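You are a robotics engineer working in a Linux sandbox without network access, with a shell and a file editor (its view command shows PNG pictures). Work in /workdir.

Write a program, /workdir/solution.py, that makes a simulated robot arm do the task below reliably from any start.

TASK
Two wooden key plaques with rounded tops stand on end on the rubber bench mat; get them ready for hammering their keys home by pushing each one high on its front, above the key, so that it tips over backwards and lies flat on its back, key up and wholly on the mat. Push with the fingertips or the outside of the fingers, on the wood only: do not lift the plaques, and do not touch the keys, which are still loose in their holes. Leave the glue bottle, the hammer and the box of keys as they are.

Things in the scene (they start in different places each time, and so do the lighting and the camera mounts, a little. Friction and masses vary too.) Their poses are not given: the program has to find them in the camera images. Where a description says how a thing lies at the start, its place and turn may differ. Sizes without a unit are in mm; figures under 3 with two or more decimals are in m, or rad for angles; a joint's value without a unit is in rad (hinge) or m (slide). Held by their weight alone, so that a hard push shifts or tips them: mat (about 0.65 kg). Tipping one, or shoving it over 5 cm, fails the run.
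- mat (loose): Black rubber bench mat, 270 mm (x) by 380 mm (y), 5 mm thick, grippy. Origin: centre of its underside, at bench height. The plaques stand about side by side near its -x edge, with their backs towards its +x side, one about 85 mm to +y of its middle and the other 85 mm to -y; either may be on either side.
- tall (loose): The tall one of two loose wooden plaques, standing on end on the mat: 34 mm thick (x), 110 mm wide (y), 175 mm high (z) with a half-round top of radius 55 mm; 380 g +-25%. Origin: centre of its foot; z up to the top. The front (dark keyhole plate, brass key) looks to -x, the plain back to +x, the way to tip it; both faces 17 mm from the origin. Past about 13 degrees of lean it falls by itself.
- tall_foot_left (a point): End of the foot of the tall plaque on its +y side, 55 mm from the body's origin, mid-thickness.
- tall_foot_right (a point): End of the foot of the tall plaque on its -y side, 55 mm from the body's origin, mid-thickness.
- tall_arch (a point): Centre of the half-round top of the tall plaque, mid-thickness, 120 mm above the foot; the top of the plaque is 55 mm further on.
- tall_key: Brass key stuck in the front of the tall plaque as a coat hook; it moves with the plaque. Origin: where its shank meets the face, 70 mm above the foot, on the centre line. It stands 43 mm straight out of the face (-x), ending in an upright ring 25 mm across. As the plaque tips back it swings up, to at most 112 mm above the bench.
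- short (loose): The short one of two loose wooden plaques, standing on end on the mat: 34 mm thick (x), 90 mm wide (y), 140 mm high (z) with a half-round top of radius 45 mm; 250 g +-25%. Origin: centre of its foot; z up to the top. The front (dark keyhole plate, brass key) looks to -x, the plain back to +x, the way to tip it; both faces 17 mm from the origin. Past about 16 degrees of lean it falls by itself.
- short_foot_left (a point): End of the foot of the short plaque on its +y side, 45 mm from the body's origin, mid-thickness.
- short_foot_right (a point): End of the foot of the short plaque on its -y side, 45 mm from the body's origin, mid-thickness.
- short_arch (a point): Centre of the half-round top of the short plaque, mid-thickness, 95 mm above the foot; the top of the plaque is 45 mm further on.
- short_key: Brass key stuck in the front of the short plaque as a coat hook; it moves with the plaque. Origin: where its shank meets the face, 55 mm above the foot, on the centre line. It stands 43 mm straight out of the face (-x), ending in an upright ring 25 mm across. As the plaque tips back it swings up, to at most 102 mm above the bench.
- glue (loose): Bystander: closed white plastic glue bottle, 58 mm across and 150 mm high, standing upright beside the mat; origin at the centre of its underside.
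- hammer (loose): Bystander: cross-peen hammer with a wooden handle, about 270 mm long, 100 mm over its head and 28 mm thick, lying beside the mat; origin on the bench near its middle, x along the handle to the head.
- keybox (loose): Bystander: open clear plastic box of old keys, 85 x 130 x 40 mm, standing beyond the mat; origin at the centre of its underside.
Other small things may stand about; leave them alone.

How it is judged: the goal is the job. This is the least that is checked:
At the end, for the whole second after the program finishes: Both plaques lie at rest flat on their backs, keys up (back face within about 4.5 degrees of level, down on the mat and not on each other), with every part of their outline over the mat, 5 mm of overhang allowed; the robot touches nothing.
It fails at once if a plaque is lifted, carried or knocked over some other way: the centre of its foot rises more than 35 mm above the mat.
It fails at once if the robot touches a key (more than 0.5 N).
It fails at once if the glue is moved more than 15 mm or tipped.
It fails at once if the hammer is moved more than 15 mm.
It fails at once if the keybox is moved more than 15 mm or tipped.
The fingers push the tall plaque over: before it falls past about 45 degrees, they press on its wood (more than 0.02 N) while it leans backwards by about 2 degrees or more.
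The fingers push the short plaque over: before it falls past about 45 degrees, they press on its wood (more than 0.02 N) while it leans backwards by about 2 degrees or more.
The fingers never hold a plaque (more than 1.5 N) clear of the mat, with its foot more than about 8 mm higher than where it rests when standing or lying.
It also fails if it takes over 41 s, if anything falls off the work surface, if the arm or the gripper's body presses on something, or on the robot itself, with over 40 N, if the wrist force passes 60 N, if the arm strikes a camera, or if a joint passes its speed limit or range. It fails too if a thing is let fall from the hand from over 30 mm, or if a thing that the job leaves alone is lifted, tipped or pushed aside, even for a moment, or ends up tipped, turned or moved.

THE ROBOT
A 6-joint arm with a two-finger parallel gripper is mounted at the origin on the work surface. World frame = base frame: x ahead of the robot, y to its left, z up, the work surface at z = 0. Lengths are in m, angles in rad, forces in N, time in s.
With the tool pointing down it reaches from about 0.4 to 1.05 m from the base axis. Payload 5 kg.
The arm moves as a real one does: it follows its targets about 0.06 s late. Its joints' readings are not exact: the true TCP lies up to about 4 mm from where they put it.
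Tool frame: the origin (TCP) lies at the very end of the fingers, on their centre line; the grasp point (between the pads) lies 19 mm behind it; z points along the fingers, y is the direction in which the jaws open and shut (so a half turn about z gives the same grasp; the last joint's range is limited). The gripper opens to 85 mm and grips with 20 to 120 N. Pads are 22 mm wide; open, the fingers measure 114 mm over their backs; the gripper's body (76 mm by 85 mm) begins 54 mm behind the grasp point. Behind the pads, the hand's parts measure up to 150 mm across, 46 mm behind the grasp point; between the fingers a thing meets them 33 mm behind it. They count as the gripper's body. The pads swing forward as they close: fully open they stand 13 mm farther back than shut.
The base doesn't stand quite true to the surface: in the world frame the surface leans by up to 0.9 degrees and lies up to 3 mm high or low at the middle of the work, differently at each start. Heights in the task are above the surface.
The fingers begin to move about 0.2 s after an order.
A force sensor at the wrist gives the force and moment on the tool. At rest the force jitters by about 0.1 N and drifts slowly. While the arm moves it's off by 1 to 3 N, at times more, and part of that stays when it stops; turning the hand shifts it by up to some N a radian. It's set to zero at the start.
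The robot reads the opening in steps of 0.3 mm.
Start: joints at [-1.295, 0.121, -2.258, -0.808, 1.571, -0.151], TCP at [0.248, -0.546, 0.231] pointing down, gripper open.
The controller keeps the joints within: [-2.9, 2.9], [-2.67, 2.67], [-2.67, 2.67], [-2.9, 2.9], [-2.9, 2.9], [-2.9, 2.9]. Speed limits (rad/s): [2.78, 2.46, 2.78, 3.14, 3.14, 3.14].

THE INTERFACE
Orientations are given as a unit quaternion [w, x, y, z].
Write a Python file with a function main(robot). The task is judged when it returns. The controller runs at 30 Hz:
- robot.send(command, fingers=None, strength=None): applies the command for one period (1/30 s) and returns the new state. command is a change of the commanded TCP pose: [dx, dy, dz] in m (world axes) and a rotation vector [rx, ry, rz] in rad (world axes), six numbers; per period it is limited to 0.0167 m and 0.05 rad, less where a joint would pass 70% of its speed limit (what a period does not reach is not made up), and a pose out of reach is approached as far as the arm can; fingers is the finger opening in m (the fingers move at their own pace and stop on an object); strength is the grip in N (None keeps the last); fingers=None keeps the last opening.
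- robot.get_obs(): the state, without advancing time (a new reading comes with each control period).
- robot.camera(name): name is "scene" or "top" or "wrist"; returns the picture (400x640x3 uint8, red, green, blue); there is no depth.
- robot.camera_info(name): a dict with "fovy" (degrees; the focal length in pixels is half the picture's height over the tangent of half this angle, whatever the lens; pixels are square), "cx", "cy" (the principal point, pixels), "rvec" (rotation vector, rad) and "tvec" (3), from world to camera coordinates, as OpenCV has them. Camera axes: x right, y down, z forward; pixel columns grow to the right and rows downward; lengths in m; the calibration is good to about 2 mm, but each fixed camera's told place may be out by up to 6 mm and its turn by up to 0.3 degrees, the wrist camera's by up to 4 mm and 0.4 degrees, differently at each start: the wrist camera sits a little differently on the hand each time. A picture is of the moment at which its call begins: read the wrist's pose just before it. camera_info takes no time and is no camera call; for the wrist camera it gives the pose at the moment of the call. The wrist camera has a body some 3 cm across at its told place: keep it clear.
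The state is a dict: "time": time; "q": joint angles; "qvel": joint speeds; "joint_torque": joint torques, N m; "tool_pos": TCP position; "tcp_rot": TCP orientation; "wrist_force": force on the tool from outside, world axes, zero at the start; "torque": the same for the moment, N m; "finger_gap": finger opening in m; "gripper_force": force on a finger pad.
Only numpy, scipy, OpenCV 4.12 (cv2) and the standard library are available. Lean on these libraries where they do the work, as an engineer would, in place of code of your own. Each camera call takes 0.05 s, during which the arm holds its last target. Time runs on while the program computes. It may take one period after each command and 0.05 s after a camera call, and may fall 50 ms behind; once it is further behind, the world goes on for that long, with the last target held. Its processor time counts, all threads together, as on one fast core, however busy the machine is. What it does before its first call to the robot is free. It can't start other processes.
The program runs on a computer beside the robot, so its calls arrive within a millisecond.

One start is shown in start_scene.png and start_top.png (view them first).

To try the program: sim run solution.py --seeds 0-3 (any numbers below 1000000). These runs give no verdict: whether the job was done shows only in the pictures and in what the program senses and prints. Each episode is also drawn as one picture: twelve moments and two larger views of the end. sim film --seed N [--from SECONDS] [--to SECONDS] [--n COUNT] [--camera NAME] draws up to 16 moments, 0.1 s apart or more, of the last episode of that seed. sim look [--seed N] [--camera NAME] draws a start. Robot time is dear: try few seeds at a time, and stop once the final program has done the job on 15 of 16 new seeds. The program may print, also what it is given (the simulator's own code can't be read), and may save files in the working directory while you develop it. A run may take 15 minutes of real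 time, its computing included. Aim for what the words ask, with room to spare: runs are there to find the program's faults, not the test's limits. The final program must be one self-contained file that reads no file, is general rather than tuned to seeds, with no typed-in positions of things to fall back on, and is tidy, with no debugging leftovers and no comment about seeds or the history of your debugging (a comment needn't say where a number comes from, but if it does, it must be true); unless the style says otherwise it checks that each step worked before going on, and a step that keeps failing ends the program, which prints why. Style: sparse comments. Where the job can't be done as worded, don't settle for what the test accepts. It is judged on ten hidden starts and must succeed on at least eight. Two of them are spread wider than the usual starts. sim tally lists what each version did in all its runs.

View /workdir/start_scene.png

View /workdir/start_top.png

```bash
cd /workdir; ls -la; sim --help; sim run --help; sim look --help; sim film --help; nproc; python3 -V
```

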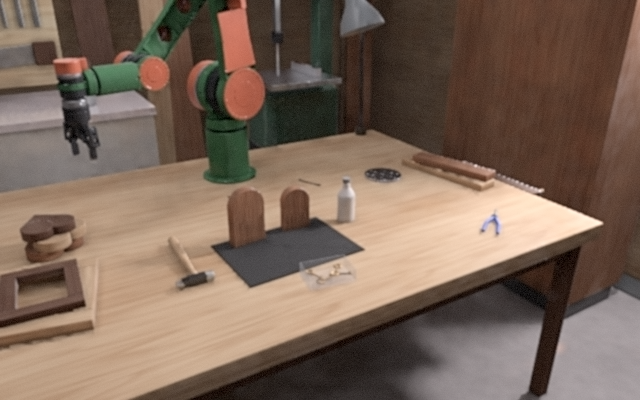

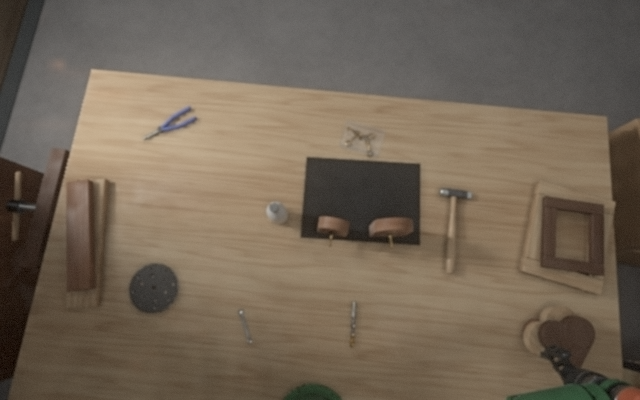

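```text
total 648
drwxr-xr-x  3 agent agent   4096 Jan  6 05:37 .
drwxr-xr-x 23 root  root    4096 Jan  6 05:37 ..
drwxr-xr-x  2 agent agent   4096 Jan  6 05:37 pics
-rw-r--r--  1 agent agent 352124 Jan  1  1970 start_scene.png
-rw-r--r--  1 agent agent 298769 Jan  1  1970 start_top.png
usage: sim [-h] {run,look,film,tally} ...

positional arguments:
  {run,look,film,tally}

options:
  -h, --help            show this help message and exit
usage: sim run [-h] [--seeds SEEDS] [--film] program

positional arguments:
  program

options:
  -h, --help     show this help message and exit
  --seeds SEEDS
  --film
usage: sim look [-h] [--seed SEED] [--camera CAMERA]

options:
  -h, --help       show this help message and exit
  --seed SEED
  --camera CAMERA
usage: sim film [-h] [--seed SEED] [--from START] [--to STOP] [--n N]
                [--camera CAMERA]

options:
  -h, --help       show this help message and exit
  --seed SEED
  --from START
  --to STOP
  --n N
  --camera CAMERA
4
Python 3.13.15
```

```bash
cd /workdir; mkdir -p d; cat > probe.py <<'E'
import numpy as np, cv2, pickle, time, os
def main(robot):
    o=robot.get_obs(); print(o)
    D={}
    for n in ("scene","top","wrist"):
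        i=robot.camera_info(n); im=robot.camera(n); D[n]=(im,i)
        R=cv2.Rodrigues(np.array(i['rvec'],float))[0]
        print(n,i,-R.T@np.array(i['tvec']),R)
    k=len(os.listdir('d'))
    pickle.dump((o,D),open(f'd/p{k}.pk','wb'))
    cv2.imwrite(f'pics/w{k}.png',D['wrist'][0][...,::-1])
E
sim run probe.py --seeds 0-1; ls d pics
```

```text
seed 0: ran (1.45 s)
  peaks (forces smoothed over 0.04 s; joint_speed as a share of its limit): {'wrist_N': 0.02, 'joint_speed': 0.0}
  printed:
    {'time': 0.0, 'q': array([-1.29511656,  0.12126264, -2.25807134, -0.8082492 ,  1.57080019,
           -0.15114985]), 'qvel': array([ 0.00069144, -0.000417  , -0.00151187, -0.00061536, -0.00116316,
           -0.00049813]), 'joint_torque': array([-2.19623671e-01, -4.03831254e+01,  3.98670687e+01, -9.96020651e+00,
           -4.08087069e-03,  2.50557538e-03]), 'tool_pos': array([ 0.2483436 , -0.54615998,  0.23113448]), 'tcp_rot': array([-9.68875328e-05,  8.40829028e-01, -5.41300771e-01, -1.06852717e-04]), 'wrist_force': array([0., 0., 0.]), 'torque': array([-3.55651279e-05, -5.00412712e-04,  3.02704854e-04]), 'gripper_force': 0.0, 'finger_gap': 0.08553999999999999}
    scene {'fovy': 42.06278803548933, 'cx': 319.0230797403267, 'cy': 200.8702474599465, 'rvec': array([ 1.78110068,  1.01895728, -0.64296972]), 'tvec': array([-0.33977642, -0.13250828,  2.15513755])} [ 1.90254739 -0.75612014  0.76565012] [[ 0.51412254  0.85761541  0.01318383]
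     [ 0.3572526  -0.20014081 -0.91231257]
     [-0.7797747   0.47375042 -0.40928224]]
    top {'fovy': 54.443447393571596, 'cx': 319.8245132225362, 'cy': 192.62534539515372, 'rvec': array([ 2.13606504, -2.08874681,  0.20528433]), 'tvec': array([0.00578902, 0.64498193, 1.12747643])} [0.40689483 0.00909295 1.23352836] [[ 0.0228882  -0.99972615 -0.00487354]
     [-0.97964907 -0.02145568 -0.19956793]
     [ 0.19940871  0.00934211 -0.97987188]]
    wrist {'fovy': 71.16638462741811, 'cx': 320.6969350279823, 'cy': 198.6466031161792, 'rvec': array([-0.6459566 ,  2.98295857,  0.43087996]), 'tvec': array([-0.01626336,  0.54007999,  0.54852781])} [ 0.26312848 -0.61979585  0.37343026] [[-0.9104881  -0.41353337 -0.00125205]
     [-0.39698366  0.8731941   0.28272962]
     [-0.11582485  0.257919   -0.95919883]]
seed 1: ran (1.45 s)
  peaks (forces smoothed over 0.04 s; joint_speed as a share of its limit): {'wrist_N': 0.04, 'joint_speed': 0.0}
  printed:
    {'time': 0.0, 'q': array([-1.29510078,  0.12128412, -2.2581015 , -0.8082727 ,  1.57080557,
           -0.15108857]), 'qvel': array([-0.00028314,  0.00044148, -0.00112464, -0.00017077,  0.00135773,
            0.00127818]), 'joint_torque': array([ 4.67090604e-01, -5.28401516e+01,  3.97181602e+01, -9.95298476e+00,
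            1.70867676e-02,  5.79226793e-03]), 'tool_pos': array([ 0.24834986, -0.54614313,  0.23111141]), 'tcp_rot': array([-1.08212161e-04,  8.40816713e-01, -5.41319896e-01, -1.15627472e-04]), 'wrist_force': array([0., 0., 0.]), 'torque': array([0.00580007, 0.00386649, 0.00218553]), 'gripper_force': 0.0, 'finger_gap': 0.08553999999999999}
    scene {'fovy': 42.06278803548933, 'cx': 319.0230797403267, 'cy': 200.8702474599465, 'rvec': array([ 1.81676445,  0.99803857, -0.6672654 ]), 'tvec': array([-0.35160529, -0.15213086,  2.13276573])} [ 1.89597259 -0.72832303  0.75517762] [[ 0.52272119  0.85213908 -0.02493087]
     [ 0.34870453 -0.24040619 -0.90587528]
     [-0.77792526  0.46482669 -0.42281017]]
    top {'fovy': 54.443447393571596, 'cx': 319.8245132225362, 'cy': 192.62534539515372, 'rvec': array([ 1.99004324, -2.25044602,  0.22239708]), 'tvec': array([0.09126676, 0.64190872, 1.11168116])} [0.42100888 0.04106434 1.21543271] [[-1.22439203e-01 -9.92475649e-01  8.52856403e-04]
     [-9.73444846e-01  1.19923857e-01 -1.94995896e-01]
     [ 1.93426401e-01 -2.47053508e-02 -9.80803687e-01]]
    wrist {'fovy': 71.16638462741811, 'cx': 320.6969350279823, 'cy': 198.6466031161792, 'rvec': array([-0.64594714,  2.98297642,  0.43079457]), 'tvec': array([-0.01626613,  0.54009716,  0.54853859])} [ 0.26312425 -0.61979623  0.37347339] [[-0.91049105 -0.4135269  -0.00124243]
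     [-0.39698142  0.87321241  0.28267621]
     [-0.11580931  0.25786738 -0.95921458]]
2 run
d:
p0.pk
p1.pk

pics:
w0.png
w1.png
```

View /workdir/pics/w0.png

```bash
cd /workdir; for s in 1 2 3 4 5 6; do sim look --seed $s --camera top;  sim look --seed $s --camera scene; done; ls pics; python3 -c "
import pickle,numpy as np,cv2
from scipy.spatial.transform import Rotation as Ro
o,D=pickle.load(open('d/p0.pk','rb'));i=D['wrist'][1]
R=cv2.Rodrigues(i['rvec'])[0];c=-R.T@i['tvec'];T=Ro.from_quat(np.roll(o['tcp_rot'],-1)).as_matrix()
print(T,T.T@(c-o['tool_pos']),T.T@R.T)"
```

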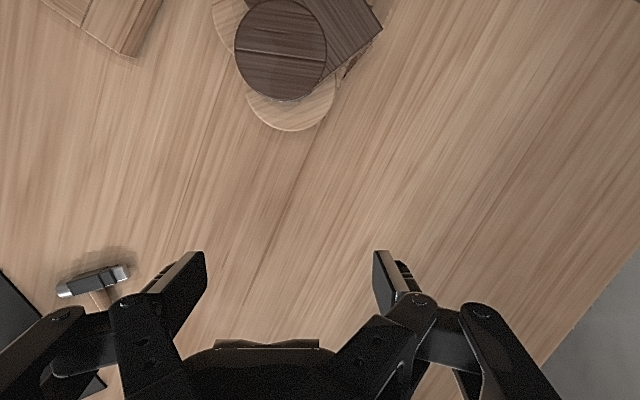

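```text
picture: /workdir/pics/look_1.png
picture: /workdir/pics/look_2.png
picture: /workdir/pics/look_3.png
picture: /workdir/pics/look_4.png
picture: /workdir/pics/look_5.png
picture: /workdir/pics/look_6.png
picture: /workdir/pics/look_7.png
picture: /workdir/pics/look_8.png
picture: /workdir/pics/look_9.png
picture: /workdir/pics/look_10.png
picture: /workdir/pics/look_11.png
picture: /workdir/pics/look_12.png
look_1.png
look_10.png
look_11.png
look_12.png
look_2.png
look_3.png
look_4.png
look_5.png
look_6.png
look_7.png
look_8.png
look_9.png
w0.png
w1.png
[[ 4.13986927e-01 -9.10282823e-01 -7.47991404e-05]
 [-9.10282782e-01 -4.13986931e-01  2.78610617e-04]
 [-2.84580325e-04 -4.72527834e-05 -9.99999958e-01]] [ 0.07310971  0.01701914 -0.1423174 ] [[-4.97506190e-04 -9.59280060e-01 -2.82456225e-01]
 [ 9.99999150e-01 -1.36904128e-04 -1.29640042e-03]
 [ 1.20494165e-03 -2.82456630e-01  9.59279313e-01]]
```

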